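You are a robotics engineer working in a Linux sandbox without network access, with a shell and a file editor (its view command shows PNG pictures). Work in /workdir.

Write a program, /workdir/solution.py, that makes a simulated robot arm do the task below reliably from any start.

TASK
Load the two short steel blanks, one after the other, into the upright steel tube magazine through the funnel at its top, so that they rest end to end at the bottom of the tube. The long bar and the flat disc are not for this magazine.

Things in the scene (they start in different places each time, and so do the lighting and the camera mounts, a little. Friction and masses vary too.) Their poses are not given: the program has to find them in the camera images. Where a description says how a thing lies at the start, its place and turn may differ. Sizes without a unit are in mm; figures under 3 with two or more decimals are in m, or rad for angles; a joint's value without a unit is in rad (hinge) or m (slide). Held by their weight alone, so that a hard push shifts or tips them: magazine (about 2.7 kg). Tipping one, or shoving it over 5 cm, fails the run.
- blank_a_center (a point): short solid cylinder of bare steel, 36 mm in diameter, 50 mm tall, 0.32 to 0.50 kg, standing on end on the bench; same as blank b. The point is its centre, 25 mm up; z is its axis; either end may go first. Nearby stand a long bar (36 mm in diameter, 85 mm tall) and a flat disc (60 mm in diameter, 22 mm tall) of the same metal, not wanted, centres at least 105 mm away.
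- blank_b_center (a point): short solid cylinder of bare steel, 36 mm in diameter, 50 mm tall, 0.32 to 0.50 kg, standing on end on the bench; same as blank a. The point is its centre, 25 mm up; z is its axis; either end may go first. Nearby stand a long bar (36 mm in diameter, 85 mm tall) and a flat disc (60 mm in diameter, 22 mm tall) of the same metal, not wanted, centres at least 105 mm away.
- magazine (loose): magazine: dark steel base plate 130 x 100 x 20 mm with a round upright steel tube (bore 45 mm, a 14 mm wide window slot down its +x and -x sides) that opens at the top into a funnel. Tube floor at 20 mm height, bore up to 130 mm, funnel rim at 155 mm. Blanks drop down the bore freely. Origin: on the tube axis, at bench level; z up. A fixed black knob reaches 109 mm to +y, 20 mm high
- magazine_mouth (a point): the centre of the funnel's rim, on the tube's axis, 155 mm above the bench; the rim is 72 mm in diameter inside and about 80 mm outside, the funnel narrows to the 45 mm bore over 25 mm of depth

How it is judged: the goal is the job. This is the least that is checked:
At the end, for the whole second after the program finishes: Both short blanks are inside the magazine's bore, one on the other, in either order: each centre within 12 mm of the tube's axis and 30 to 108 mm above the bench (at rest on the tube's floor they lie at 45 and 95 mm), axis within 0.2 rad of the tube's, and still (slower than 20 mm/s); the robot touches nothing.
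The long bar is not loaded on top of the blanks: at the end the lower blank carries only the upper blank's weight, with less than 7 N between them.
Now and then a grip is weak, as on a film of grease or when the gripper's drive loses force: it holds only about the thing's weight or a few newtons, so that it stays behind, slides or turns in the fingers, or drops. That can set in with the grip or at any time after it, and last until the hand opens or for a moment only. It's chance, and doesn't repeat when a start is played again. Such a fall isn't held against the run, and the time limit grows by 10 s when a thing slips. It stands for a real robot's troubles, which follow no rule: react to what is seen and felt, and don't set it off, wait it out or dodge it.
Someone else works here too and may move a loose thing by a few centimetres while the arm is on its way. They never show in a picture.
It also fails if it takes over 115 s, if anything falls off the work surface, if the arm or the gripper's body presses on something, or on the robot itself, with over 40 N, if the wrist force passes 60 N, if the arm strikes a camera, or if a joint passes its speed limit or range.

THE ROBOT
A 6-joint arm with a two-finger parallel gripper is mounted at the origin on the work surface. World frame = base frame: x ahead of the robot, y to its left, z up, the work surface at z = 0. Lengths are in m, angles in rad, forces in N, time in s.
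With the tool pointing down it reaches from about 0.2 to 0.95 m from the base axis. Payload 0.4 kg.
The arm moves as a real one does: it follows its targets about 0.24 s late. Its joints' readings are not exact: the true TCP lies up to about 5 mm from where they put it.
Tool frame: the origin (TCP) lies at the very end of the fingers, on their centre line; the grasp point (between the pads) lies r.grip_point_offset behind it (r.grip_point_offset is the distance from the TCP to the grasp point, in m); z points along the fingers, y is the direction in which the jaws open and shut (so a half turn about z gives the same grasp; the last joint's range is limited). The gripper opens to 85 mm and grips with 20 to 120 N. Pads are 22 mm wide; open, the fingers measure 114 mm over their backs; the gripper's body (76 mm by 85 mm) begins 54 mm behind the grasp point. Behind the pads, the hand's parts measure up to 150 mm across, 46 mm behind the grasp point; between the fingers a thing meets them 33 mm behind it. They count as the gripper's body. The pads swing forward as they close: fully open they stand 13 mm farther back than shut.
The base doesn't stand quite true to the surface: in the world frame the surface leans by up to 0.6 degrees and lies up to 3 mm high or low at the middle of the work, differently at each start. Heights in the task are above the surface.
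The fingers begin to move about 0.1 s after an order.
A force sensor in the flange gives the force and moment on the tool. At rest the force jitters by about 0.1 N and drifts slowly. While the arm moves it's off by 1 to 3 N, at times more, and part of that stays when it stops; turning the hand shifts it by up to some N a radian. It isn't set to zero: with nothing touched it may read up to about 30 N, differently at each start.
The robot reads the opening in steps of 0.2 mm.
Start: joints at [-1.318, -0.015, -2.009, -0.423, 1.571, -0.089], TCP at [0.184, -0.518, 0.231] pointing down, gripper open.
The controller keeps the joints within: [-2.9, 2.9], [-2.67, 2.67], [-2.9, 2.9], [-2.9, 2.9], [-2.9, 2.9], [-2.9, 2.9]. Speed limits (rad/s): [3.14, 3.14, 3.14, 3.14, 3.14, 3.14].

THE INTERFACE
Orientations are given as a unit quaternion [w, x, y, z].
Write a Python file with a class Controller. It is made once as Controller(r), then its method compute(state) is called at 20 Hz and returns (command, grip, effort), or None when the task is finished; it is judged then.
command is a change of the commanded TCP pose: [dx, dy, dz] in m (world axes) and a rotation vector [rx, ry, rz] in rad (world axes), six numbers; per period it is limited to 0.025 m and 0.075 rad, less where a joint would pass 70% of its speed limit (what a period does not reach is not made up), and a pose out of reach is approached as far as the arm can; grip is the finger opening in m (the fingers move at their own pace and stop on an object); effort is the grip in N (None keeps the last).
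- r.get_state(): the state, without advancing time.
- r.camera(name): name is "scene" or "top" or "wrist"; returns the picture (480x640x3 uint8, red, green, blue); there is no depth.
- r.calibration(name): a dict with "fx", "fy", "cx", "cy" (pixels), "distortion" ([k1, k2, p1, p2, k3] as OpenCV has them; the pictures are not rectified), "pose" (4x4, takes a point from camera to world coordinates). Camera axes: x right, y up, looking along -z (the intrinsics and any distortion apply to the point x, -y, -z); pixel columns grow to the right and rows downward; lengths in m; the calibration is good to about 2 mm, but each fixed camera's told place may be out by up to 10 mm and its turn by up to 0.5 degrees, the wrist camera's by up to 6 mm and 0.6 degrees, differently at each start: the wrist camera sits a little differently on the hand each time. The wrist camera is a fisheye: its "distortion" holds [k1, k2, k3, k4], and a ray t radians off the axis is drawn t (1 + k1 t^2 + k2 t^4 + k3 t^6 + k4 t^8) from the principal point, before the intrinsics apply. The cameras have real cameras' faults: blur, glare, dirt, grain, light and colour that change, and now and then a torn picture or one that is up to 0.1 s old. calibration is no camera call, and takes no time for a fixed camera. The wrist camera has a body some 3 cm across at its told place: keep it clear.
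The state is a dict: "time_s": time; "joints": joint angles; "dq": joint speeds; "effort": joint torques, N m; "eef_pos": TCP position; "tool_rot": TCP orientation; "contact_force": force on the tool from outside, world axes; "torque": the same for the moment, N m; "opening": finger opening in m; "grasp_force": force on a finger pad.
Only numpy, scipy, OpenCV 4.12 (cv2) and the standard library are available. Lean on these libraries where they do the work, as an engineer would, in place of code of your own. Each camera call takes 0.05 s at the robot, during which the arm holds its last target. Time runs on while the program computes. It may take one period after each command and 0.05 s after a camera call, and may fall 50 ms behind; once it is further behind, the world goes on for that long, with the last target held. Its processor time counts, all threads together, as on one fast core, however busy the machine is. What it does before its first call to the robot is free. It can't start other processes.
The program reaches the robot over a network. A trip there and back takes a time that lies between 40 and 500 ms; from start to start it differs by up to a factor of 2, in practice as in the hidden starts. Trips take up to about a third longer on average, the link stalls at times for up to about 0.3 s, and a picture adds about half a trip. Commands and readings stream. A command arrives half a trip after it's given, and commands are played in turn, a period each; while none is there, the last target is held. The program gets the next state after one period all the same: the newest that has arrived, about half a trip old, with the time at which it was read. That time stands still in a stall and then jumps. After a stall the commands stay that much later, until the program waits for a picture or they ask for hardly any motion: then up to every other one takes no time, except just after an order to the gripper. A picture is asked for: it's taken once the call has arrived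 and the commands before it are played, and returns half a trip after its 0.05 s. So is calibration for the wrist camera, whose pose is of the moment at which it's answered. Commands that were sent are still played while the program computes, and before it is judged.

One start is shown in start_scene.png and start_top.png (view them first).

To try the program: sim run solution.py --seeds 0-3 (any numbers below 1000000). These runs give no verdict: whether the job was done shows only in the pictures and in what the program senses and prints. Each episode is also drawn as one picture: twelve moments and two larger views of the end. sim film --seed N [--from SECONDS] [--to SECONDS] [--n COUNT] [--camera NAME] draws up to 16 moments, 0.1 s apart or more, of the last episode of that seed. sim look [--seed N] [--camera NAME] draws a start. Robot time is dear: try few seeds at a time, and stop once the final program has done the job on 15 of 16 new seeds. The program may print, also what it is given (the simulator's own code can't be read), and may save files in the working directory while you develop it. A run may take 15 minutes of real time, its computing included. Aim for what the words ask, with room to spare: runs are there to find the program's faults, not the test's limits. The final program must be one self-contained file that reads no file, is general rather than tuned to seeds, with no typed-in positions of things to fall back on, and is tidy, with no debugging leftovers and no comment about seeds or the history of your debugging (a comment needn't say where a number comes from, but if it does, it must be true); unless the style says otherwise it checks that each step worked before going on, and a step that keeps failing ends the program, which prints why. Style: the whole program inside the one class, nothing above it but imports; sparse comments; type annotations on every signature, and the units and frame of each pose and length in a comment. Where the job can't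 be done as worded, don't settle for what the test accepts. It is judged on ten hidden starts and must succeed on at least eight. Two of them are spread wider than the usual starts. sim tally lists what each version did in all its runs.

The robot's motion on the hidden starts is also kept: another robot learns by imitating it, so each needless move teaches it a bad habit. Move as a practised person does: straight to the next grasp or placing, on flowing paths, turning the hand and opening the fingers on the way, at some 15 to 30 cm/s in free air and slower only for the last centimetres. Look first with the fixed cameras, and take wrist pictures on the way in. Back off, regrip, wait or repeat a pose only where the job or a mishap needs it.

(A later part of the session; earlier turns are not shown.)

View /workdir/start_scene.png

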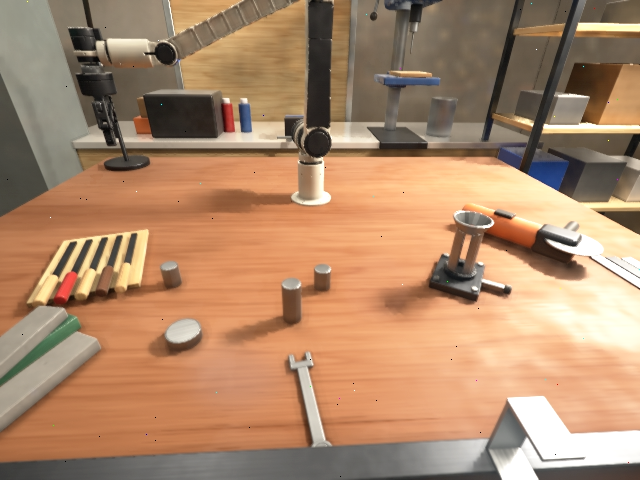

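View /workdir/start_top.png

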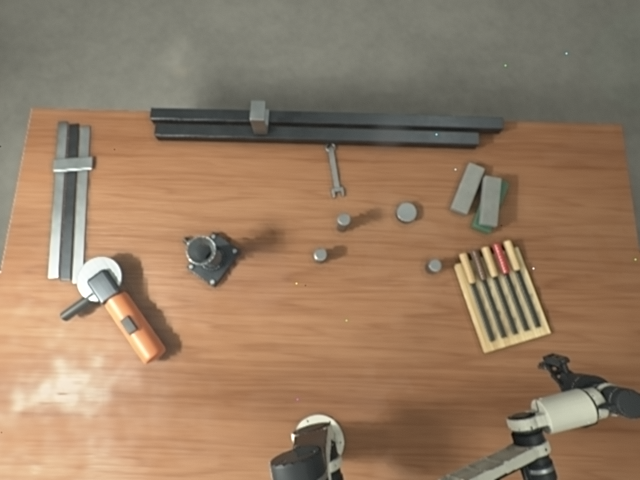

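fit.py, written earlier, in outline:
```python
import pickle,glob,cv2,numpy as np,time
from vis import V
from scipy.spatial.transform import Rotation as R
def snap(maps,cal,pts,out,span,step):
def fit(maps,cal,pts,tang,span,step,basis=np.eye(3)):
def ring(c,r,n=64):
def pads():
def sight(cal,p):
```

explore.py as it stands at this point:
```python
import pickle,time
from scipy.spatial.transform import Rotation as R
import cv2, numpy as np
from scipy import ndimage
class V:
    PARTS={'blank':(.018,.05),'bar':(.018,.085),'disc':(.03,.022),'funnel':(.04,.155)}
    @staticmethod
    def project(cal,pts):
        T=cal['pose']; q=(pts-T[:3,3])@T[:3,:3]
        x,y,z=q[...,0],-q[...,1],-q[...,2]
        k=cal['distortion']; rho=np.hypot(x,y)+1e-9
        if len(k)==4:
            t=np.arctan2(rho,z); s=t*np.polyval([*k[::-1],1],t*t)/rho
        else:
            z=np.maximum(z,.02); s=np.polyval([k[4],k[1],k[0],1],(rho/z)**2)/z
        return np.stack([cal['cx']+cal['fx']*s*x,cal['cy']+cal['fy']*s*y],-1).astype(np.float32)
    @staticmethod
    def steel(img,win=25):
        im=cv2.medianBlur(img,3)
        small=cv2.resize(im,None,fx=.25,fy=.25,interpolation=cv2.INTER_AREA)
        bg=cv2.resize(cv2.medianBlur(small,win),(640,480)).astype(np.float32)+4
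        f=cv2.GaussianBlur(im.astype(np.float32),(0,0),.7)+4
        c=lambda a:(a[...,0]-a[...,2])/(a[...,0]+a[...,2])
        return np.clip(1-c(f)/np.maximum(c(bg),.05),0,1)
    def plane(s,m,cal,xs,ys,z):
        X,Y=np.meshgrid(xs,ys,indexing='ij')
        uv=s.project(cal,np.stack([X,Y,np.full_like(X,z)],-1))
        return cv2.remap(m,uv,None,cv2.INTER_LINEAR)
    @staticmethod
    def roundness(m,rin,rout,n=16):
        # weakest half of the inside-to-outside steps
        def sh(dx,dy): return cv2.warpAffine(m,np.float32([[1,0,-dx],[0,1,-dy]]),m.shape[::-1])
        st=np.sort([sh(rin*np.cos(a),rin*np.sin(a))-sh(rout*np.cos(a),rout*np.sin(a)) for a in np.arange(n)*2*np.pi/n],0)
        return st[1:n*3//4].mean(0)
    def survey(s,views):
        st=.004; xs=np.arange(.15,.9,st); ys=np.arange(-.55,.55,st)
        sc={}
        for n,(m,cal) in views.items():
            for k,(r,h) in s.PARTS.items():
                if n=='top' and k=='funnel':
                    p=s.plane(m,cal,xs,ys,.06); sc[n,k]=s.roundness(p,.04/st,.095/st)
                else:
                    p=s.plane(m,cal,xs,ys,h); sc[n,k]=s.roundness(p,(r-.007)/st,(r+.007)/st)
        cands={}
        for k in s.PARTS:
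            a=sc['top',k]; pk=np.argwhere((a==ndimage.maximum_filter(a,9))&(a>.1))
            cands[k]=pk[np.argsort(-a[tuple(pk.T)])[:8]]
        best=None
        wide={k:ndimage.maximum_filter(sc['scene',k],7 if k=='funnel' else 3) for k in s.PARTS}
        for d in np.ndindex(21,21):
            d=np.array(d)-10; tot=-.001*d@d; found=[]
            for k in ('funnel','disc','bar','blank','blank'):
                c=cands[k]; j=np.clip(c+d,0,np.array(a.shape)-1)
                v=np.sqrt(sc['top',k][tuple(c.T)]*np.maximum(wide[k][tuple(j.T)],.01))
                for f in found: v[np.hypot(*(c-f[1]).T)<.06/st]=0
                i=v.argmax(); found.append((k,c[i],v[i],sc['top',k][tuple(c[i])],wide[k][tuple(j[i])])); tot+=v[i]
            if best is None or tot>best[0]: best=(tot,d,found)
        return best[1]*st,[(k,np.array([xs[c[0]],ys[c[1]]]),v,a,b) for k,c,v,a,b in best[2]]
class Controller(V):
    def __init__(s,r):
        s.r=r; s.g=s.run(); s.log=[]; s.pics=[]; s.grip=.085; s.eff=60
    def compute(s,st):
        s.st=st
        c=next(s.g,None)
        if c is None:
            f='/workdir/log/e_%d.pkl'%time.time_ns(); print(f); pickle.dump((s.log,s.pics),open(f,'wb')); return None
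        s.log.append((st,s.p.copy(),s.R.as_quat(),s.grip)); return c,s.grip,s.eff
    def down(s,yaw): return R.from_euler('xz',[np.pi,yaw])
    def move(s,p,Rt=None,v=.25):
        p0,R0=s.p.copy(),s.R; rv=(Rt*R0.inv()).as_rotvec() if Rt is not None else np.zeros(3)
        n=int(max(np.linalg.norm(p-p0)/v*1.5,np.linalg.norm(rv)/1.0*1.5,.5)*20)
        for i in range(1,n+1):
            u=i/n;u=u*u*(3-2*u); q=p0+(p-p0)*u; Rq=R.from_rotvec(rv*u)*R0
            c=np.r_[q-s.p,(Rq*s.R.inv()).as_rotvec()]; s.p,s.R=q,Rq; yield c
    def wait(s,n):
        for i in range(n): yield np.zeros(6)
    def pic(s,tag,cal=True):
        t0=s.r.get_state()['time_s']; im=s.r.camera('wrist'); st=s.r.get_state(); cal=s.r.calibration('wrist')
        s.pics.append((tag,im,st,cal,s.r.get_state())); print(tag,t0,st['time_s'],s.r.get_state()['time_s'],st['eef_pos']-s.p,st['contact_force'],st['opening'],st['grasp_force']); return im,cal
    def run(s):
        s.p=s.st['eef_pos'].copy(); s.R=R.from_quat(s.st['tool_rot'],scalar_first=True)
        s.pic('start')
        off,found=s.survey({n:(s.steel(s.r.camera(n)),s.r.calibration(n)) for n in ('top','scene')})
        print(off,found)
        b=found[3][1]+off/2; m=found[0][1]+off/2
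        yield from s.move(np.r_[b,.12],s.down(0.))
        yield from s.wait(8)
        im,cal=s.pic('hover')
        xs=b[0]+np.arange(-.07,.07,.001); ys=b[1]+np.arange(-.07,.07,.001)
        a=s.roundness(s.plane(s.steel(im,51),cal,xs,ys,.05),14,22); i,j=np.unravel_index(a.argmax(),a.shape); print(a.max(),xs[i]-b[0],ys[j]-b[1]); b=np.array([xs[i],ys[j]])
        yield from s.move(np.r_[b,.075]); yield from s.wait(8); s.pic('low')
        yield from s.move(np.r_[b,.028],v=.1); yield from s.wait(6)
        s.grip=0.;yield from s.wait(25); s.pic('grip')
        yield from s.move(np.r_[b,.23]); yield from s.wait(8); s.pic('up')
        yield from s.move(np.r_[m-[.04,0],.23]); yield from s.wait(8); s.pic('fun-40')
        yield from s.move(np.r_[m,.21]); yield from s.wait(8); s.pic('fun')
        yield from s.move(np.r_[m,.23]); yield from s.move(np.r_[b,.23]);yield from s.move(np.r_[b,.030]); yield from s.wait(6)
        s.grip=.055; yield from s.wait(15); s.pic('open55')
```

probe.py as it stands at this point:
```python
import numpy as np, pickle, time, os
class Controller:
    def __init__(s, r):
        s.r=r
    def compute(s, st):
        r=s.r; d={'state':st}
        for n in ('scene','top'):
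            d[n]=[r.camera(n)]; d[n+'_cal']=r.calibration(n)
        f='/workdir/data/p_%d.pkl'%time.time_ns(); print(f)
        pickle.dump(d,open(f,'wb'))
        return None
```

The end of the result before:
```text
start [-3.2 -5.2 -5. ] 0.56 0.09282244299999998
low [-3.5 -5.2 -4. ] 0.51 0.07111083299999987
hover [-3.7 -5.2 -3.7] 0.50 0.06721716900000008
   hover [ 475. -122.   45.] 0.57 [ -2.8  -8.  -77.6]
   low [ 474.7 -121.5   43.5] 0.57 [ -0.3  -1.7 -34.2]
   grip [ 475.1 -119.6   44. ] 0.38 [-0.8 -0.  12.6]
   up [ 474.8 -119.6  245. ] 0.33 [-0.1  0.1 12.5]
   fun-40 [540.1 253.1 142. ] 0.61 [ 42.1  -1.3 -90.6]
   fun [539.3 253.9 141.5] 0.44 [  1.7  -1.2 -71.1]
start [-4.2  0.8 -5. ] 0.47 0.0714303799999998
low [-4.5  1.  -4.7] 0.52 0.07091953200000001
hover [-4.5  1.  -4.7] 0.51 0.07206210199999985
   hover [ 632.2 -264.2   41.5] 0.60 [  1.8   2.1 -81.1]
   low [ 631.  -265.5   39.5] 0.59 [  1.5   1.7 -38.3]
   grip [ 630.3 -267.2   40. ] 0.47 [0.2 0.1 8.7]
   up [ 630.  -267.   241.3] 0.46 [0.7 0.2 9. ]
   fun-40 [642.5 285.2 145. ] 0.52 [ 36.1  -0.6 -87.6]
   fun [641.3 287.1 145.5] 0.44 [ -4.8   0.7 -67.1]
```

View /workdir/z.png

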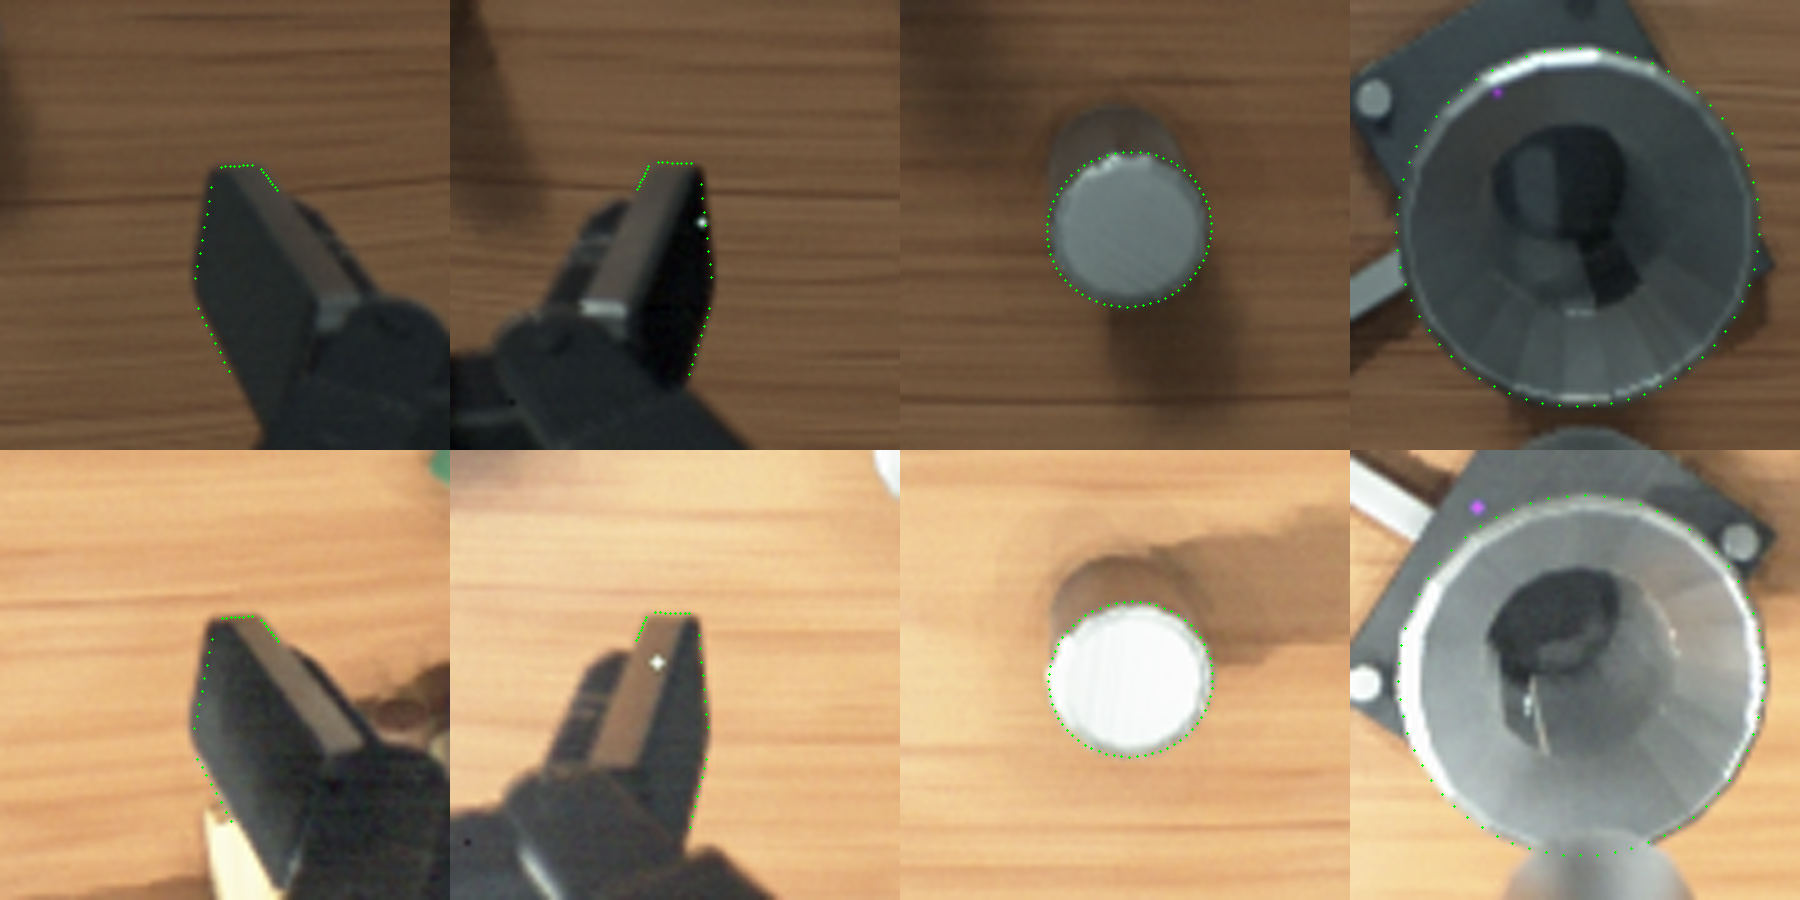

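```bash
cd /workdir; python3 - <<'E'
s=open('explore.py').read()
s=s[:s.index("        yield from s.move(np.r_[b,.075])")]
s+='''        s.grip=0.
        yield from s.move(np.r_[b,.07]); yield from s.wait(12); s.pic('low')
        yield from s.touch(.02)
        yield from s.move(np.r_[b,.23]); yield from s.move(np.r_[m-[.04,0],.22]); yield from s.wait(8); s.pic('fun-40')
        yield from s.move(np.r_[m+[.038,0],.175],s.down(np.pi/2)*R.identity()) if False else s.move(np.r_[m+[0,.038],.175],s.down(np.pi/2)); yield from s.wait(12); s.pic('rim')
        yield from s.touch(.135)
        yield from s.move(np.r_[m,.23])
    def touch(s,zmin):
        f0=s.st['contact_force'][2]; h=[]
        while s.p[2]>zmin and s.st['contact_force'][2]-f0<3:
            s.p[2]-=.0003; yield np.r_[0,0,-.0003,0,0,0]; h.append((s.st['eef_pos'][2]*1000,s.st['contact_force'][2]-f0))
        for i in range(12):
            yield np.zeros(6); h.append((s.st['eef_pos'][2]*1000,s.st['contact_force'][2]-f0))
        print('touch',s.p[2],' '.join('%.1f:%.0f'%x for x in h[-18:]))
'''
open('explore2.py','w').write(s.replace('log/e_','log/t_'))
E
sim run explore2.py --seeds 2-4 | grep -E "seed|touch|pkl|peaks"
cat > fit2.py <<'E'
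from fit import *
for f in sorted(glob.glob('log/t_*.pkl')):
    log,pics=pickle.load(open(f,'rb')); print(f)
    for k in (0,1):
        tag,im,st,cal,st2=pics[k]
        Rm=R.from_quat(st2['tool_rot'],scalar_first=True); T=np.eye(4);T[:3,:3]=Rm.as_matrix();T[:3,3]=st2['eef_pos']
        hc=dict(cal,pose=np.linalg.inv(T)@cal['pose'])
        P,Tn=pads(); red=np.log(cv2.GaussianBlur(im[...,0].astype(np.float32),(0,0),.7)+10)
        d,sc=fit(red,hc,P,Tn,np.array([.009,.009,.009]),.001); print(tag,d*1000,'%.2f'%sc)
    hc['pose'][:3,3]-=d
    for k in (1,3):
        tag,im,st,cal,st2=pics[k]
        T[:3,:3]=R.from_quat(st2['tool_rot'],scalar_first=True).as_matrix();T[:3,3]=st2['eef_pos']; cal=dict(cal,pose=T@hc['pose'])
        S=v.steel(im,51); L=np.log(cv2.GaussianBlur(im[...,1].astype(np.float32),(0,0),.7)+10)
        if k<3:
            c=np.r_[st2['eef_pos'][:2],.05]; P,Tn=ring(c,.018); dd,sc=fit(S,cal,P,-Tn,np.array([.025,.025,.015]),.0015,sight(cal,c))
        else:
            c=np.r_[st2['eef_pos'][:2]+[.04,0],.155]; P,Tn=ring(c,.04); dd,sc=fit(np.dstack([S,L]),cal,P,-Tn,np.array([.02,.02,.015]),.0015,sight(cal,c))
        print('  ',tag,(c+dd)*1000,'%.2f'%sc,(c+dd-st2['eef_pos'])*1000)
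E
python3 fit2.py
```

```text
seed 2: ran (29.57 s, 0.14 s of it while the program computed)
  peaks (forces smoothed over 0.04 s; joint_speed as a share of its limit): {'wrist_N': 12.19, 'joint_speed': 0.31}; upsets: ['blank_a was moved 19 mm at 4.9 s']
    touch 0.040300000000000016 48.1:1 47.8:1 47.4:0 47.1:1 46.8:2 46.8:3 46.8:4 46.8:5 46.7:6 46.7:7 46.7:8 46.7:8 46.7:9 46.7:10 46.7:10 46.7:11 46.7:11 46.7:11
    touch 0.14680000000000049 154.4:-0 154.1:0 154.0:1 153.9:2 153.8:2 153.8:3 153.7:4 153.6:5 153.6:5 153.5:7 153.4:7 153.3:7 153.3:8 153.2:9 153.2:9 153.1:9 153.0:10 153.0:10
    /workdir/log/t_1799217261460542404.pkl
seed 3: ran (29.57 s, 0.13 s of it while the program computed)
  peaks (forces smoothed over 0.04 s; joint_speed as a share of its limit): {'wrist_N': 17.94, 'joint_speed': 0.3}; upsets: ['blank_a was moved 25 mm at 4.0 s']
    touch 0.03880000000000001 46.7:-1 46.4:-1 45.8:-0 45.5:-1 45.5:2 45.5:4 45.5:5 45.4:7 45.4:9 45.4:9 45.4:11 45.4:12 45.4:13 45.4:14 45.4:15 45.4:16 45.4:16 45.4:16
    touch 0.14350000000000054 151.0:1 150.7:1 150.4:1 150.2:2 150.1:3 150.0:4 149.9:5 149.8:8 149.8:9 149.8:8 149.7:9 149.7:10 149.7:10 149.7:11 149.6:11 149.6:11 149.6:12 149.6:12
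    /workdir/log/t_1799217259441770269.pkl
seed 4: ran (32.29 s, 0.13 s of it while the program computed)
  peaks (forces smoothed over 0.04 s; joint_speed as a share of its limit): {'wrist_N': 14.8, 'joint_speed': 0.3}
    touch 0.042100000000000026 51.0:0 50.7:1 50.6:1 50.3:0 50.0:0 49.7:4 49.6:4 49.6:5 49.6:6 49.6:8 49.6:8 49.6:8 49.6:8 49.6:10 49.5:11 49.5:11 49.5:12 49.5:13
    touch 0.1456000000000005 154.3:0 154.0:1 153.9:2 153.9:2 153.8:3 153.8:4 153.7:5 153.7:5 153.6:7 153.6:7 153.6:7 153.5:8 153.5:8 153.5:8 153.5:9 153.5:9 153.4:10 153.4:11
    /workdir/log/t_1799217268872837980.pkl
seed 2 drawn, picture: /workdir/pics/film_23_2.png
seed 3 drawn, picture: /workdir/pics/film_23_3.png
seed 4 drawn, picture: /workdir/pics/film_23_4.png
log/t_1799217259441770269.pkl
start [-0.5 -1.  -6.3] 0.54
hover [-0.8 -0.7 -5.3] 0.51
   hover [471.4  23.3  38.5] 0.59 [ -5.6   3.9 -84.1]
   fun-40 [420.1 238.4 137.5] 0.61 [ 30.7  15.2 -85.4]
log/t_1799217261460542404.pkl
start [-5.5 -0.3 -2.7] 0.50
hover [-6.  -0.2 -2. ] 0.54
   hover [648.  -76.5  38.5] 0.56 [ 10.7 -11.9 -84.2]
   fun-40 [519.  270.3 143. ] 0.59 [ 41.9  -4.9 -79.3]
log/t_1799217268872837980.pkl
start [ 0.3 -1.   0.7] 0.53
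hover [-0.2 -0.8  1.3] 0.60
   hover [662.6  57.2  44.5] 0.61 [ 10.6   0.9 -78.1]
   fun-40 [638.3 276.5 141.5] 0.55 [ 46.8   8.3 -80.4]
```

```bash
cd /workdir; cat > fit3.py <<'E'
from fit import *
def pad(sg,g,z):
    c=np.array([[11,g+7,z-12],[11,g+7,z],[11,g,z],[-11,g,z],[-11,g,z-22]])*[1,sg,1]/1000
    c=c[::sg];P=[];T=[]
    for a,b in zip(c,c[1:]):
        u=np.linspace(.15,.85,8)[:,None]; P.append(a+(b-a)*u); T.append(np.tile((b-a)/np.linalg.norm(b-a),(8,1)))
    return np.vstack(P),np.vstack(T)
rows=[]
for f in sorted(glob.glob('log/[et]_*.pkl'))[:4]:
    log,pics=pickle.load(open(f,'rb')); print(f)
    tag,im,st,cal,st2=pics[1]
    Rm=R.from_quat(st2['tool_rot'],scalar_first=True); T=np.eye(4);T[:3,:3]=Rm.as_matrix();T[:3,3]=st2['eef_pos']
    hc=dict(cal,pose=np.linalg.inv(T)@cal['pose'])
    P,Tn=pads(); P[:,2]-=.005; red=np.log(cv2.GaussianBlur(im[...,0].astype(np.float32),(0,0),.7)+10)
    d,sc=fit(red,hc,P,Tn,np.array([.009,.009,.009]),.001); print(tag,d*1000,'%.2f'%sc)
    hc['pose'][:3,3]-=d
    for k,g,z in (((4,18,-1.3),(7,27.5,-4.6)) if 'e_' in f else ((2,0,0),)):
        im=pics[k][1]; x,y,w=285,250,130
        c=cv2.resize(np.uint8(255*(im[y:y+w,x:x+w,::-1]/255)**.6),(650,650),interpolation=cv2.INTER_CUBIC)
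        for zz,col in ((z,(0,255,0)),(z-5,(0,0,255))):
          for sg in (1,-1):
            for q in (v.project(hc,pad(sg,g,zz)[0])-[x,y]+.5)*5: cv2.circle(c,np.int32(q),1,col,-1)
        rows.append(c)
cv2.imwrite('z.png',np.vstack([np.hstack(rows[:3]),np.hstack(rows[3:6])]))
E
python3 fit3.py
```

View /workdir/z.png

```text
log/e_1799216970102994522.pkl
hover [-3.5 -5.2  1. ] 0.50
log/e_1799216971867718973.pkl
hover [-4.5  1.   0.3] 0.51
log/t_1799217259441770269.pkl
hover [-0.8 -0.7 -0.3] 0.51
log/t_1799217261460542404.pkl
hover [-5.8 -0.3  2.7] 0.54
```

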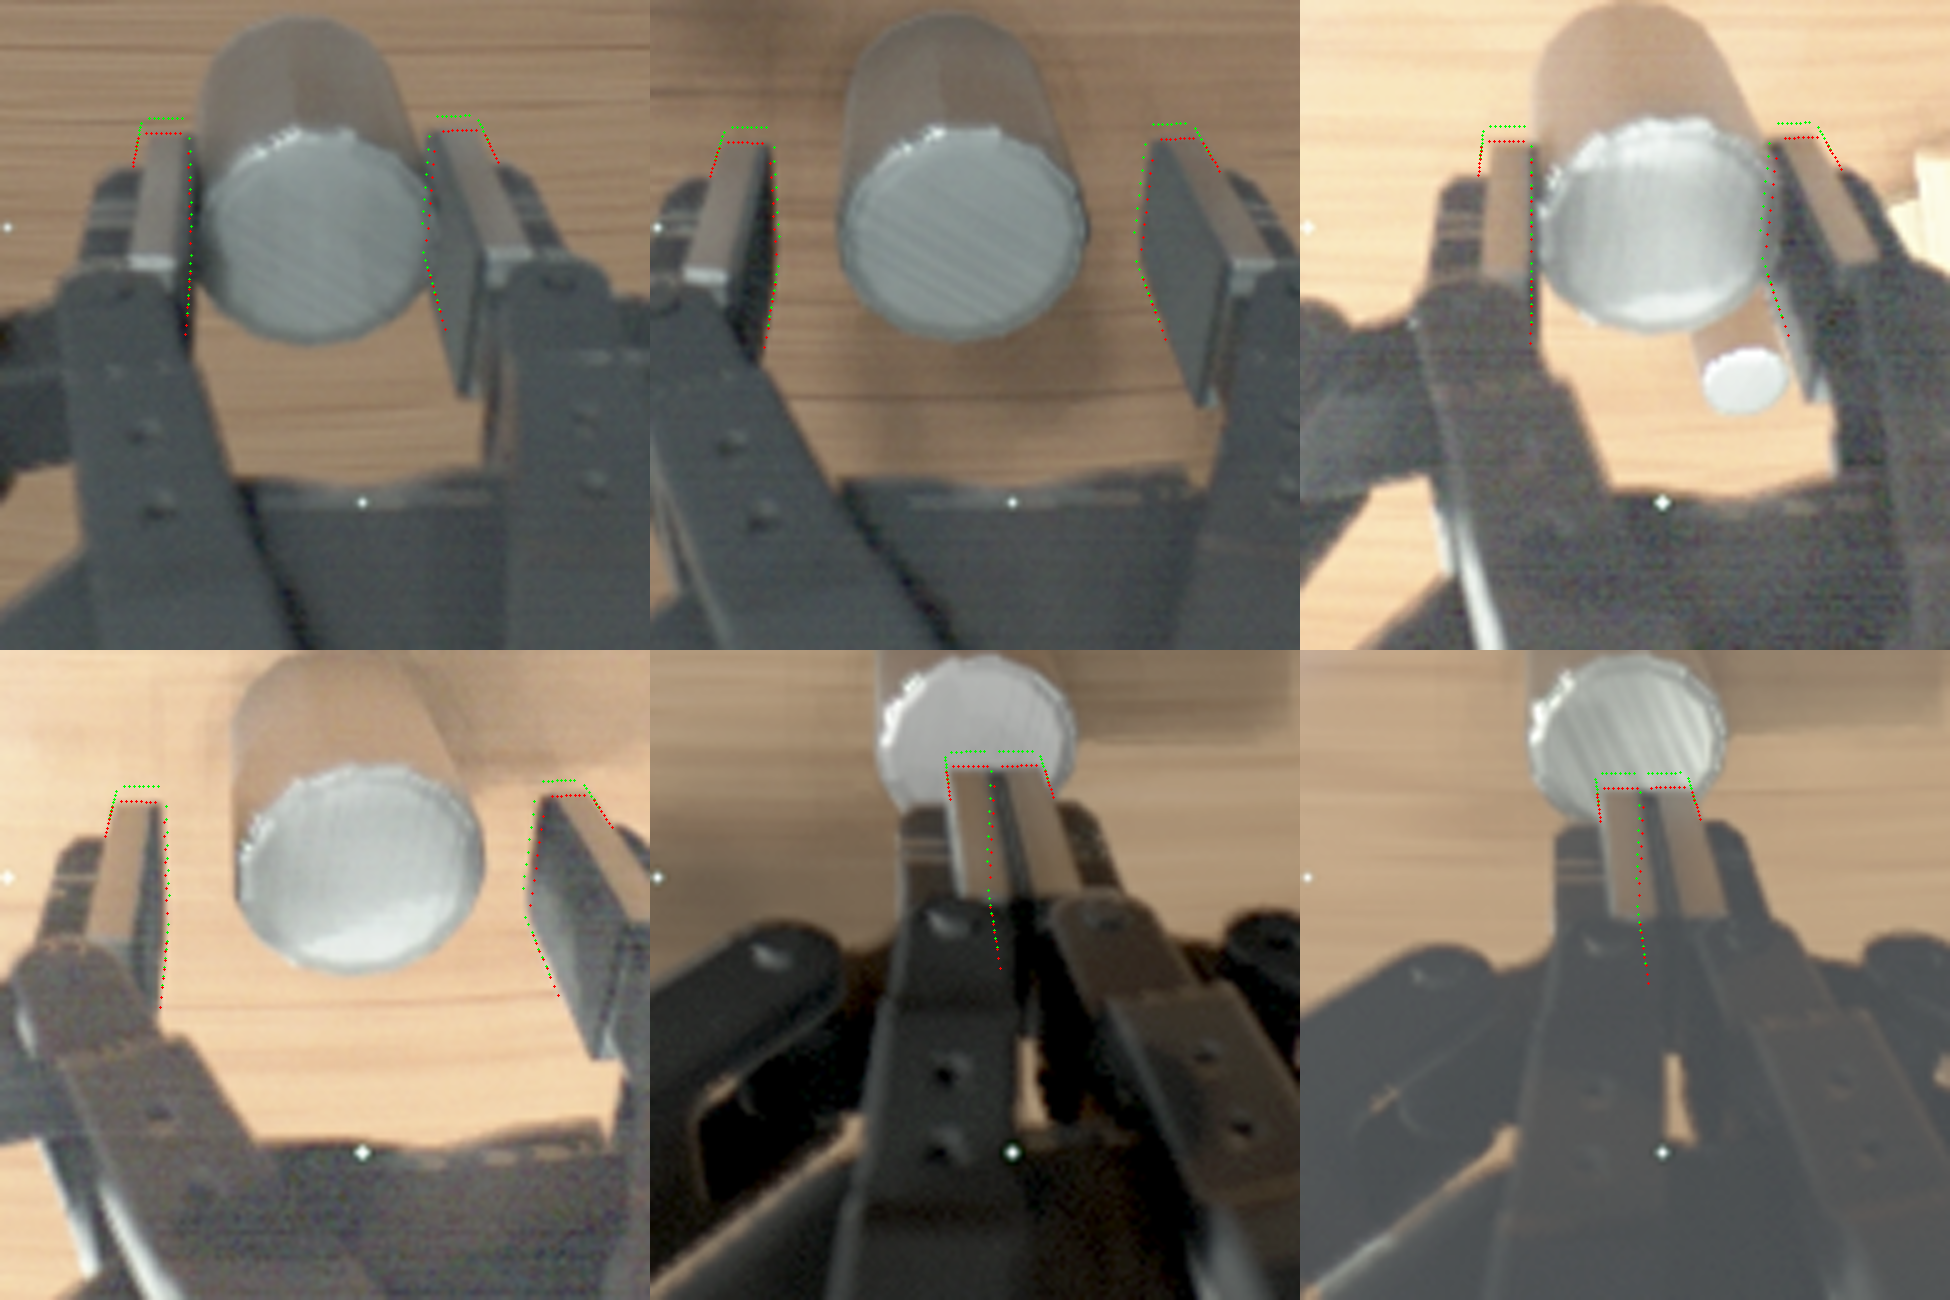

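```bash
cd /workdir; cat > kin.py <<'E'
import pickle,glob,numpy as np
from scipy.spatial.transform import Rotation as R
from scipy.optimize import least_squares
np.set_printoptions(precision=4,suppress=True,linewidth=200)
for f,t,b in (('log/t_1799217261460542404.pkl',4.9,(.648,-.0765)),('log/t_1799217259441770269.pkl',4.0,(.471,.023))):
    log,pics=pickle.load(open(f,'rb'))
    st=min(log,key=lambda l:abs(l[0]['time_s']-t))[0]; print(st['time_s'],st['eef_pos']-[*b,.025],'pic',pics[1][2]['time_s'])
S=[l[0] for f in glob.glob('log/[et]_*.pkl') for l in pickle.load(open(f,'rb'))[0][::5]]
q=np.array([s['joints'] for s in S]);p=np.array([s['eef_pos'] for s in S]); Rt=R.from_quat([s['tool_rot'] for s in S],scalar_first=True)
def fk(x,q):
    a=q[:,1];b=a-q[:,2];c=b+q[:,3]
    r=x[0]*np.sin(a)+x[1]*np.sin(b)+x[2]*np.sin(c)+x[6]; z=x[3]+x[0]*np.cos(a)+x[1]*np.cos(b)+x[2]*np.cos(c)
    return np.c_[r*np.cos(q[:,0])-x[4]*np.sin(q[:,0]),r*np.sin(q[:,0])+x[4]*np.cos(q[:,0]),z]+x[5]*Rt.apply([0,0,1])
r=least_squares(lambda x:(fk(x,q)-p).ravel(),[.4,.4,.1,.2,0,.25,0]); print(r.x,np.abs(r.fun).max())
E
python3 kin.py
```

```text
4.9083 [-0.104  -0.077   0.1195] pic 6.35
3.9917 [-0.1517 -0.2963  0.1571] pic 6.25
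[0.408  0.4254 0.1661 0.2116 0.049  0.2137 0.    ] 5.387795765088299e-11
```

```bash
cd /workdir; cat > solution.py <<'E'
from collections.abc import Callable, Generator
from typing import Any

import cv2
import numpy as np
from scipy import ndimage
from scipy.interpolate import BPoly
from scipy.spatial.transform import Rotation


class Controller:
    """Loads two steel blanks into the tube magazine.

    Lengths are in m, angles in rad, forces in N. Points and poses are in the
    world frame unless a comment says tool frame.
    """

    Steps = Generator[np.ndarray, None, Any]  # yields one command per period
    View = tuple[np.ndarray, dict]  # RGB picture and its calibration

    PERIOD = 0.05  # s
    UP = np.array([0.0, 0.0, 1.0])
    # Radius and height of each part's top circle, m.
    PARTS = {"blank": (0.018, 0.050), "bar": (0.018, 0.085),
             "disc": (0.030, 0.022), "funnel": (0.0387, 0.155)}
    CHAMFER = 0.0015  # m; a blank's outline lies this far below its top
    GRIP_DEPTH = 0.025  # m, TCP below the blank's top
    INSERT_DEPTH = 0.022  # m, blank's bottom below the rim at release
    OPEN, RELEASE = 0.070, 0.048  # finger openings, m
    EFFORT = 60.0  # N
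    CELL = 0.004  # m, cell size of the bench grid
    XS, YS = np.arange(0.12, 0.92, CELL), np.arange(-0.6, 0.6, CELL)

    def __init__(self, r: Any) -> None:
        self.r = r
        self.state: dict = {}
        self.pos = np.zeros(3)  # commanded TCP position
        self.rot = Rotation.identity()  # commanded TCP orientation
        self.grip = self.OPEN
        self.wrist: dict = {}  # wrist camera's calibration, pose in the tool frame
        self.mount_checked = False
        self.parts: dict[str, np.ndarray] = {}  # top centres of funnel, bar and disc
        self.blanks: list[np.ndarray] = []  # top centres of the blanks on the bench
        self.clutter = np.zeros(0)  # distance to other things on the bench grid, m
        self.steps = self.run()

    def compute(self, state: dict) -> tuple[np.ndarray, float, float] | None:
        self.state = state
        command = next(self.steps, None)
        return None if command is None else (command, self.grip, self.EFFORT)

    # ---- The job ----

    def run(self) -> Steps:
        self.read_pose()
        self.wrist = self.r.calibration("wrist")
        self.wrist["pose"] = np.linalg.inv(self.tool_pose()) @ self.wrist["pose"]
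        if not any(self.survey() for _ in range(4)):
            print("Stopped: the parts were not found.")
            return
        while self.blanks:
            self.blanks.sort(key=lambda b: np.linalg.norm(b - self.pos))
            ok = (yield from self.pick(self.blanks.pop(0))) and (yield from self.load())
            if not ok:
                print('fail')
                yield from self.hold(30)
                for n in ('top', 'scene', 'wrist'): self.r.camera(n)
                return
        yield from self.move([self.pos + 0.06 * self.UP])

    def pick(self, top: np.ndarray) -> Steps:
        rot = self.grasp_rotation(top)
        if not (yield from self.travel(top + 0.05 * self.UP, rot)):
            return False
        view = yield from self.look()
        top = self.find_blank(view, top)
        if top is None:
            return False
        if not (yield from self.descend(top - self.GRIP_DEPTH * self.UP, rot)):
            return False
        return (yield from self.close())

    def load(self) -> Steps:
        mouth = self.parts["funnel"]
        rot = self.down(np.arctan2(mouth[1], mouth[0]))
        # Stopping a little short leaves the rim in the wrist camera's view.
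        if not (yield from self.travel(mouth + rot.apply([-0.03, 0, -0.055]), rot, True)):
            return False
        view = yield from self.look()
        mouth = self.find_funnel(view, mouth)
        if mouth is None or not self.holding():
            return False
        self.parts["funnel"] = mouth
        reach = self.held_bottom(view)
        goal = mouth - self.INSERT_DEPTH * self.UP - rot.apply(reach)
        if not (yield from self.descend(goal, rot)):
            return False
        yield from self.hold(4)
        self.grip = self.RELEASE
        view = yield from self.look(10)
        return True

    def close(self) -> Steps:
        self.grip = 0.0
        for _ in range(40):
            yield np.zeros(6)
            if self.holding() or self.state["opening"] < 0.025:
                break
        return self.holding()

    def holding(self) -> bool:
        return 0.028 < self.state["opening"] < 0.04 and self.state["grasp_force"] > 1.0

    # ---- Motion ----

    def read_pose(self) -> None:
        """Takes the resting arm's reading as the commanded pose."""
        self.state = self.r.get_state()
        self.pos = np.array(self.state["eef_pos"])
        self.rot = Rotation.from_quat(self.state["tool_rot"], scalar_first=True)

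    def tool_pose(self) -> np.ndarray:
        pose = np.eye(4)
        pose[:3, :3], pose[:3, 3] = self.rot.as_matrix(), self.pos
        return pose

    @staticmethod
    def down(yaw: float) -> Rotation:
        """Tool pointing down, its camera side (tool x) heading along yaw."""
        return Rotation.from_euler("xz", [np.pi, yaw])

    def hold(self, periods: int) -> Steps:
        for _ in range(periods):
            yield np.zeros(6)

    def curve(self, points: list[np.ndarray], rot: Rotation, u: np.ndarray) -> tuple[np.ndarray, Rotation]:
        """Poses at u (0 to 1) on the Bezier curve from the commanded pose."""
        path = BPoly(np.array([self.pos, *points])[:, None], [0, 1])(u)
        turn = (rot * self.rot.inv()).as_rotvec()
        return path, Rotation.from_rotvec(np.outer(u * u * (3 - 2 * u), turn)) * self.rot

    def move(self, points: list[np.ndarray], rot: Rotation | None = None, final_speed: float = 0.3,
             abort: Callable[[], bool] | None = None) -> Steps:
        """Follows a curve, at final_speed (m/s) for the last 25 mm. False if aborted."""
        rot = self.rot if rot is None else rot
        u = np.linspace(0, 1, 200)
        path, rots = self.curve(points, rot, u)
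        turn = (rots[1:] * rots[:-1].inv()).magnitude()
        step = np.maximum(np.linalg.norm(np.diff(path, axis=0), axis=1), 0.28 * turn) + 1e-9
        done = np.cumsum(step) - step / 2
        left = step.sum() - done
        speed = np.min([np.full_like(done, 0.29), np.sqrt(1.6 * done), np.sqrt(1.2 * left),
                        np.sqrt(final_speed ** 2 + 1.2 * np.maximum(left - 0.025, 0))], axis=0)
        times = np.r_[0, np.cumsum(step / speed)]
        u = np.interp(np.arange(-0.1, times[-1] + 0.15, self.PERIOD), times, u)
        u = np.r_[ndimage.uniform_filter1d(u, 5, mode="nearest"), 1]
        path, rots = self.curve(points, rot, u)
        for pos, rot in zip(path, rots):
            if abort is not None and abort():
                return False
            command = np.r_[pos - self.pos, (rot * self.rot.inv()).as_rotvec()]
            self.pos, self.rot = pos, rot
            yield command
        return True

    def travel(self, goal: np.ndarray, rot: Rotation, loaded: bool = False) -> Steps:
        """Moves on the lowest arc that clears the parts. False if the load is lost."""
        for rise in np.arange(0.0, 0.25, 0.02):
            level = max(self.pos[2], goal[2]) + rise
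            points = [np.r_[self.pos[:2], level]] * (2 if loaded else 1)
            points += [np.r_[goal[:2], goal[2] + rise + 0.02], goal]
            path, rots = self.curve(points, rot, np.linspace(0, 1, 60))
            gap = self.clearance(path, rots, loaded)
            away = np.linalg.norm((path - self.pos)[:, :2], axis=1)
            if np.all(gap >= np.minimum(min(0.025, gap[-1] - 0.002), gap[0] - 0.002 + 0.5 * away)):
                break
        start = self.pos

        def watch() -> bool:
            if not loaded and np.linalg.norm(self.pos - start) > 0.03:
                self.grip = self.OPEN
            return loaded and self.state["opening"] < 0.028

        return (yield from self.move(points, rot, abort=watch))

    def descend(self, goal: np.ndarray, rot: Rotation) -> Steps:
        """Lines up with goal, then comes down on it. False if the hand meets something."""
        rest = self.state["contact_force"]
        above = np.r_[goal[:2], self.pos[2]]
        return (yield from self.move(
            [above, above, (above + goal) / 2, goal], rot, 0.06,
            lambda: np.linalg.norm(self.state["contact_force"] - rest) > 14))

    def clearance(self, path: np.ndarray, rots: Rotation, loaded: bool = False) -> np.ndarray:
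        """Gap between the hand and the standing parts at each pose."""
        # Spheres (x, y, z, radius) in the tool frame: fingers, knuckles, body, camera, load.
        half = 0.018 if loaded else self.OPEN / 2
        balls = [[0, side * y, z, radius] for side in (-1, 1) for y, z, radius in (
            (half + 0.004, -0.014, 0.012), (half + 0.012, -0.04, 0.015), (0.055, -0.075, 0.02))]
        balls += [[0, 0, -0.11, 0.048], [0, 0, -0.18, 0.048], [*self.wrist["pose"][:3, 3], 0.025]]
        balls = np.array(balls + [[0, 0, 0.012, 0.022]] * loaded)
        centres = path[:, None] + balls[:, :3] @ rots.as_matrix().transpose(0, 2, 1)
        posts = [(top, self.PARTS[kind][0]) for kind, top in self.parts.items()]
        posts += [(top, 0.018) for top in self.blanks]
        gaps = [np.hypot(np.maximum(np.linalg.norm(centres[..., :2] - top[:2], axis=-1) - radius, 0),
                         np.maximum(centres[..., 2] - top[2], 0)) for top, radius in posts]
        return (np.min(gaps, axis=0) - balls[:, 3]).min(axis=1)

    def room(self, points: np.ndarray) -> np.ndarray:
        """Distance along the bench from each point to the nearest clutter."""
        cells = (points[..., :2] - [self.XS[0], self.YS[0]]) / self.CELL
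        return ndimage.map_coordinates(self.clutter, np.moveaxis(cells, -1, 0), order=1)

    def grasp_rotation(self, top: np.ndarray) -> Rotation:
        """The least turn of the wrist that leaves the open hand room around a blank."""
        turns = np.radians(np.arange(-130, 131, 10))
        rots = Rotation.concatenate([self.down(np.arctan2(top[1], top[0]) + t) for t in turns])
        path = np.tile(top - self.GRIP_DEPTH * self.UP, (len(turns), 1))
        room = np.minimum(*(self.room(path + rots.apply([0, y, 0])) for y in (-0.045, 0.045)))
        score = 2 * np.minimum(self.clearance(path, rots), 0.03) + np.minimum(room, 0.035)
        return rots[int(np.argmax(score - 0.008 * abs(turns)))]

    # ---- Vision ----

    @staticmethod
    def project(cal: dict, points: np.ndarray) -> np.ndarray:
        """Pixels of points given in the frame of cal's pose."""
        x, y, z = np.moveaxis((points - cal["pose"][:3, 3]) @ cal["pose"][:3, :3] * [1, -1, -1], -1, 0)
        k, rho = cal["distortion"], np.hypot(x, y) + 1e-9
        if len(k) == 4:
            angle = np.arctan2(rho, z)
            scale = angle * np.polyval([*k[::-1], 1], angle ** 2) / rho
        else:
            z = np.maximum(z, 0.02)
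            scale = np.polyval([k[4], k[1], k[0], 1], (rho / z) ** 2) / z
        return np.stack([cal["cx"] + cal["fx"] * scale * x,
                         cal["cy"] + cal["fy"] * scale * y], -1).astype(np.float32)

    @staticmethod
    def greyness(picture: np.ndarray, local: bool = False) -> np.ndarray:
        """0 on the wooden bench, lit or shaded, and about 1 on steel."""
        def warmth(rgb: np.ndarray) -> np.ndarray:
            red, blue = rgb[..., 0].astype(np.float32), rgb[..., 2].astype(np.float32)
            return (red - blue) / (red + blue + 8)

        warm = cv2.GaussianBlur(warmth(cv2.medianBlur(picture, 3)), (0, 0), 0.7)
        if local:
            bench = cv2.resize(warmth(cv2.medianBlur(picture[::4, ::4].copy(), 25)), (640, 480))
        else:
            bench = np.float32(np.percentile(warm[80:330:4, 180:500:4], 65))
        return np.clip(1 - warm / np.maximum(bench, 0.05), 0, 1)

    @staticmethod
    def brightness(picture: np.ndarray, channel: int) -> np.ndarray:
        return np.log(cv2.GaussianBlur(picture[..., channel].astype(np.float32), (0, 0), 0.7) + 10)

    def unwarp(self, image: np.ndarray, cal: dict, xs: np.ndarray, ys: np.ndarray, z: float) -> np.ndarray:
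        """The image laid on the level plane at height z, indexed [x, y]."""
        grid = np.stack(np.meshgrid(xs, ys, z, indexing="ij"), -1)[:, :, 0]
        return cv2.remap(image, self.project(cal, grid), None, cv2.INTER_LINEAR)

    @staticmethod
    def roundness(plane: np.ndarray, inner: float, outer: float) -> np.ndarray:
        """How much plane falls, all round, from the inner to the outer radius (cells)."""
        def shifted(radius: float, angle: float) -> np.ndarray:
            shift = np.array([[1, 0, radius * np.cos(angle)], [0, 1, radius * np.sin(angle)]])
            return cv2.warpAffine(plane, shift, plane.shape[::-1], borderMode=cv2.BORDER_REPLICATE)

        falls = np.sort([shifted(inner, a) - shifted(outer, a) for a in np.arange(16) * np.pi / 8], axis=0)
        return falls[1:12].mean(axis=0)

    def survey(self) -> bool:
        """Finds all parts as circles on which the two fixed cameras agree."""
        views = {name: (self.greyness(self.r.camera(name), True), self.r.calibration(name))
                 for name in ("top", "scene")}

        def response(name: str, z: float, inner: float, outer: float) -> np.ndarray:
            plane = self.unwarp(*views[name], self.XS, self.YS, z)
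            return self.roundness(plane, inner / self.CELL, outer / self.CELL)

        peaks, side = {}, {}
        for kind, (radius, z) in self.PARTS.items():
            circle = (z, radius - 0.007, radius + 0.007)
            # From above, the funnel merges with its base plate.
            top = response("top", *((0.06, 0.04, 0.095) if kind == "funnel" else circle))
            cells = np.argwhere((top == ndimage.maximum_filter(top, 9)) & (top > 0))
            cells = cells[np.argsort(-top[tuple(cells.T)])[:10]]
            peaks[kind] = cells, top[tuple(cells.T)]
            side[kind] = ndimage.maximum_filter(response("scene", *circle), 7 if kind == "funnel" else 3)
        if min(len(cells) for cells, _ in peaks.values()) == 0:
            return False

        def match(shift: np.ndarray) -> list[tuple[str, np.ndarray, float]]:
            found = []
            for kind in ("funnel", "disc", "bar", "blank", "blank"):
                cells, strength = peaks[kind]
                seen = side[kind][tuple(np.clip(cells + shift, 0, np.array(top.shape) - 1).T)]
                score = np.sqrt(strength * np.maximum(seen, 0.01))
                places = (cells + shift / 2) * self.CELL + [self.XS[0], self.YS[0]]
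                for _, taken, _ in found:
                    score[np.linalg.norm(places - taken[:2], axis=1) < 0.06] = 0
                found.append((kind, np.r_[places[score.argmax()], self.PARTS[kind][1]], score.max()))
            return found

        # The cameras' mounting errors shift one's view of all parts against the other's.
        shift = max((np.array(s) - 10 for s in np.ndindex(21, 21)),
                    key=lambda s: sum(score for *_, score in match(s)) - 0.001 * s @ s)
        found = match(shift)
        if min(score for *_, score in found) < 0.25:
            return False
        self.parts = {kind: place for kind, place, _ in found[:3]}
        self.blanks = [place for _, place, _ in found[3:]]
        free = self.unwarp(*views["top"], self.XS - shift[0] * self.CELL / 2,
                           self.YS - shift[1] * self.CELL / 2, 0.025) < 0.3
        for _, place, _ in found[2:]:
            free[np.hypot(*np.meshgrid(self.XS - place[0], self.YS - place[1], indexing="ij")) < 0.04] = True
        self.clutter = ndimage.distance_transform_edt(free) * self.CELL
        return True

    def look(self, settle: int = 6) -> Steps:
        """Lets the arm settle and returns a wrist view."""
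        yield from self.hold(settle)
        picture = self.r.camera("wrist")
        self.read_pose()
        if not self.mount_checked:
            self.check_mount(picture)
        return picture, dict(self.wrist, pose=self.tool_pose() @ self.wrist["pose"])

    def check_mount(self, picture: np.ndarray) -> None:
        """Corrects the wrist camera's place on the hand from where it sees the open pads."""
        half = self.state["opening"] / 2
        tip = np.sqrt(0.0572 ** 2 - (half - 0.005) ** 2) - 0.062  # tool z; the pads swing on links
        corners = np.array([[0.011, half + 0.007, tip - 0.009], [0.011, half + 0.007, tip],
                            [0.011, half, tip], [-0.011, half, tip], [-0.011, half, tip - 0.022]])
        edges = [np.linspace(a, b, 11)[1:-1] for pad in (corners, corners[::-1] * [1, -1, 1])
                 for a, b in zip(pad, pad[1:])]
        shift, score = self.fit(self.brightness(picture, 0), self.wrist, edges, np.eye(3) * 0.01)
        print('mount', shift.round(4), score)
        if score > 0.3:
            self.wrist["pose"][:3, 3] -= shift
            self.mount_checked = True

    def fit(self, image: np.ndarray, cal: dict, edges: list[np.ndarray],
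            spans: np.ndarray) -> tuple[np.ndarray, float]:
        """The shift, within the rows of spans, that lays polylines on rising image edges; its score."""
        points = np.vstack([(edge[1:] + edge[:-1]) / 2 for edge in edges])
        along = np.vstack([np.diff(self.project(cal, edge), axis=0) for edge in edges])
        normals = along[:, ::-1] * np.float32([-1, 1]) / np.linalg.norm(along, axis=1, keepdims=True)
        grid = (np.array(list(np.ndindex((11,) * len(spans)))) / 5 - 1) @ spans
        best = np.zeros(3)
        for scale, width in ((1, 1.5), (0.35, 1), (0.1, 1)):
            shifts = best + scale * grid
            pixels = self.project(cal, points + shifts[:, None])
            low, high = (cv2.remap(image, pixels + w * normals, None, cv2.INTER_LINEAR) for w in (-width, width))
            rise = np.maximum(np.atleast_3d(high - low), 0).sum(axis=2)
            score = (rise / (rise + 0.4)).mean(axis=1)
            best = shifts[score.argmax()]
        return best, float(score.max())

    @staticmethod
    def ring(centre: np.ndarray, radius: float) -> np.ndarray:
        """A level circle, in the sense that makes fit look for a brighter inside."""
        angles = np.linspace(2 * np.pi, 0, 49)
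        return centre + radius * np.c_[np.cos(angles), np.sin(angles), 0 * angles]

    def fit_circle(self, image: np.ndarray, cal: dict, centre: np.ndarray, radius: float,
                   span: float) -> tuple[np.ndarray, float]:
        sight = cal["pose"][:3, 3] - centre
        spans = np.array([[span, 0, 0], [0, span, 0], 0.018 * sight / sight[2]])
        shift, score = self.fit(image, cal, [self.ring(centre, radius)], spans)
        return centre + shift, score

    def find_blank(self, view: View, guess: np.ndarray) -> np.ndarray | None:
        """Top centre of the standing blank near guess."""
        picture, cal = view
        grey = self.greyness(picture)
        offsets = np.arange(-0.1, 0.1, 0.002)
        plane = self.unwarp(grey, cal, guess[0] + offsets, guess[1] + offsets, 0.05)
        score = self.roundness(plane, 6.5, 11.5) - 2 * np.hypot(*np.meshgrid(offsets, offsets))
        cell = np.unravel_index(score.argmax(), score.shape)
        top, score = self.fit_circle(grey, cal, np.r_[guess[:2] + offsets[list(cell)], 0.05], 0.018, 0.005)
        top += self.CHAMFER * self.UP
        print('blank', top.round(4), (top - guess).round(4), score)
        return top if score > 0.35 and abs(top[2] - 0.05) < 0.016 else None

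    def find_funnel(self, view: View, guess: np.ndarray) -> np.ndarray | None:
        """Centre of the funnel's rim near guess."""
        picture, cal = view
        radius = self.PARTS["funnel"][0]
        image = np.dstack([self.greyness(picture), self.brightness(picture, 1)])
        fits = []
        for offset in np.ndindex(5, 5):
            centre = guess + np.r_[np.array(offset) - 2, 0] * 0.03
            shift, score = self.fit(image, cal, [self.ring(centre, radius)], np.eye(3)[:2] * 0.015)
            fits.append((score, *(centre + shift)))
        mouth, score = self.fit_circle(image, cal, np.array(max(fits)[1:]), radius, 0.005)
        print('funnel', mouth.round(4), (mouth - guess).round(4), score)
        return mouth if score > 0.3 and abs(mouth[2] - 0.155) < 0.016 else None

    def held_bottom(self, view: View) -> np.ndarray:
        """Centre of the held blank's lower end, tool frame."""
        picture, cal = view
        guess = self.pos + (self.GRIP_DEPTH - self.CHAMFER) * self.UP
        top, score = self.fit_circle(self.greyness(picture), cal, guess, 0.018, 0.008)
        print('held', self.rot.inv().apply(top - self.pos).round(4), score)
        return np.array([0, 0, 0.05 - self.GRIP_DEPTH])
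E
cat > mkdev.py <<'E'
import sys
src=open('solution.py').read().replace('class Controller:','class Base:')
src+='''

import pickle,time
class Tap:
    def __init__(s,r): s._r=r; s.pics=[]; s.grip_point_offset=r.grip_point_offset
    def camera(s,n):
        im=s._r.camera(n); c=s.c; st=s._r.get_state()
        s.pics.append((n,im,st,{k:np.copy(v) for k,v in c.wrist.items()} if n=='wrist' else s._r.calibration(n))); return im
    def calibration(s,n): return s._r.calibration(n)
    def get_state(s): return s._r.get_state()
class Controller(Base):
    def __init__(s,r):
        t=Tap(r); t.c=s; super().__init__(t); s.log=[]; s.dropped=0; s.name='/workdir/log/r_%d.pkl'%time.time_ns()
        s.rng=None
    def compute(s,st):
        try: out=super().compute(st)
        except Exception:
            import traceback; print(traceback.format_exc()); out=None
        if out is None or st['time_s']>112:
            print(s.name); pickle.dump((s.log,s.r.pics),open(s.name,'wb')); return None
        s.log.append((st,s.pos.copy(),s.rot.as_quat(),s.grip))
        INJECT
        return out
'''
inj='pass'
if len(sys.argv)>1: inj=open(sys.argv[1]).read().replace('\n','\n        ')
extra=open('trace.py').read() if __import__('os').path.exists('trace.py') else ''
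open('dev.py','w').write(src.replace('INJECT',inj)+extra)
E
python3 mkdev.py; sim run dev.py --seeds 0-3
```

```text
seed 0: ran (26.58 s, 0.37 s of it while the program computed)
  peaks (forces smoothed over 0.04 s; joint_speed as a share of its limit): {'wrist_N': 6.48, 'joint_speed': 0.21}
  printed:
    mount [-0.0045  0.0009  0.0007] 0.4906712770462036
    blank [ 0.4398 -0.3313  0.0502] [ 0.0038 -0.0013  0.0002] 0.6064977645874023
    funnel [0.6442 0.2854 0.1586] [-0.0038 -0.0006  0.0036] 0.5027669072151184
    held [-0.0009 -0.     -0.0222] 0.34112247824668884
    blank [ 0.632  -0.2641  0.0479] [ 0.004   0.0019 -0.0021] 0.5940371155738831
    funnel [0.6439 0.286  0.1586] [-0.0003  0.0006  0.    ] 0.4914383888244629
    held [-0.0007  0.     -0.0231] 0.3433046340942383
    /workdir/log/r_1799217549277236083.pkl
seed 1: ran (25.77 s, 0.31 s of it while the program computed)
  peaks (forces smoothed over 0.04 s; joint_speed as a share of its limit): {'wrist_N': 6.43, 'joint_speed': 0.27}
  printed:
    mount [-0.0035 -0.0051  0.0013] 0.4908166825771332
    blank [ 0.4746 -0.1222  0.0502] [ 0.0006 -0.0062  0.0002] 0.5790092945098877
    funnel [0.5412 0.2535 0.1546] [ 0.0032  0.0015 -0.0004] 0.5079603791236877
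    held [-0.0175  0.0016 -0.0035] 0.24732983112335205
    blank [0.4672 0.0451 0.0506] [-0.0028 -0.0069  0.0006] 0.5663459897041321
    funnel [0.5415 0.2536 0.1543] [ 0.0002  0.0001 -0.0004] 0.4965907335281372
    held [ 0.0132 -0.001  -0.0395] 0.24232091009616852
    /workdir/log/r_1799217549274931521.pkl
seed 2: ran (11.63 s, 0.17 s of it while the program computed)
  peaks (forces smoothed over 0.04 s; joint_speed as a share of its limit): {'wrist_N': 3.89, 'joint_speed': 0.21}; upsets: ['blank_a was moved 19 mm at 3.8 s']
  printed:
    mount [-0.0058 -0.0002  0.0029] 0.4988487958908081
    blank [ 0.5375 -0.1861  0.0443] [-0.0105 -0.0061 -0.0057] 0.5599426627159119
    fail
    /workdir/log/r_1799217549274685900.pkl
seed 3: ran (24.55 s, 0.38 s of it while the program computed)
  peaks (forces smoothed over 0.04 s; joint_speed as a share of its limit): {'wrist_N': 6.06, 'joint_speed': 0.27}; upsets: ['blank_a was moved 25 mm at 2.9 s']
  printed:
    mount [-0.0008 -0.0009 -0.0006] 0.5513662099838257
    blank [ 0.5342 -0.2644  0.043 ] [-0.0178  0.0236 -0.007 ] 0.5982185006141663
    funnel [0.423  0.2362 0.1518] [-0.009   0.0082 -0.0032] 0.5216150879859924
    held [-0.0002  0.0006 -0.024 ] 0.3137654960155487
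    blank [0.4704 0.0219 0.0434] [-0.0056 -0.0021 -0.0066] 0.5843346118927002
    funnel [0.4229 0.2356 0.1505] [-0.0001 -0.0006 -0.0013] 0.507984459400177
    held [-0.0008  0.0002 -0.0235] 0.3303820788860321
    /workdir/log/r_1799217549276240862.pkl
seed 0 drawn, picture: /workdir/pics/film_27_0.png
seed 1 drawn, picture: /workdir/pics/film_27_1.png
seed 2 drawn, picture: /workdir/pics/film_27_2.png
seed 3 drawn, picture: /workdir/pics/film_27_3.png
4 run
```

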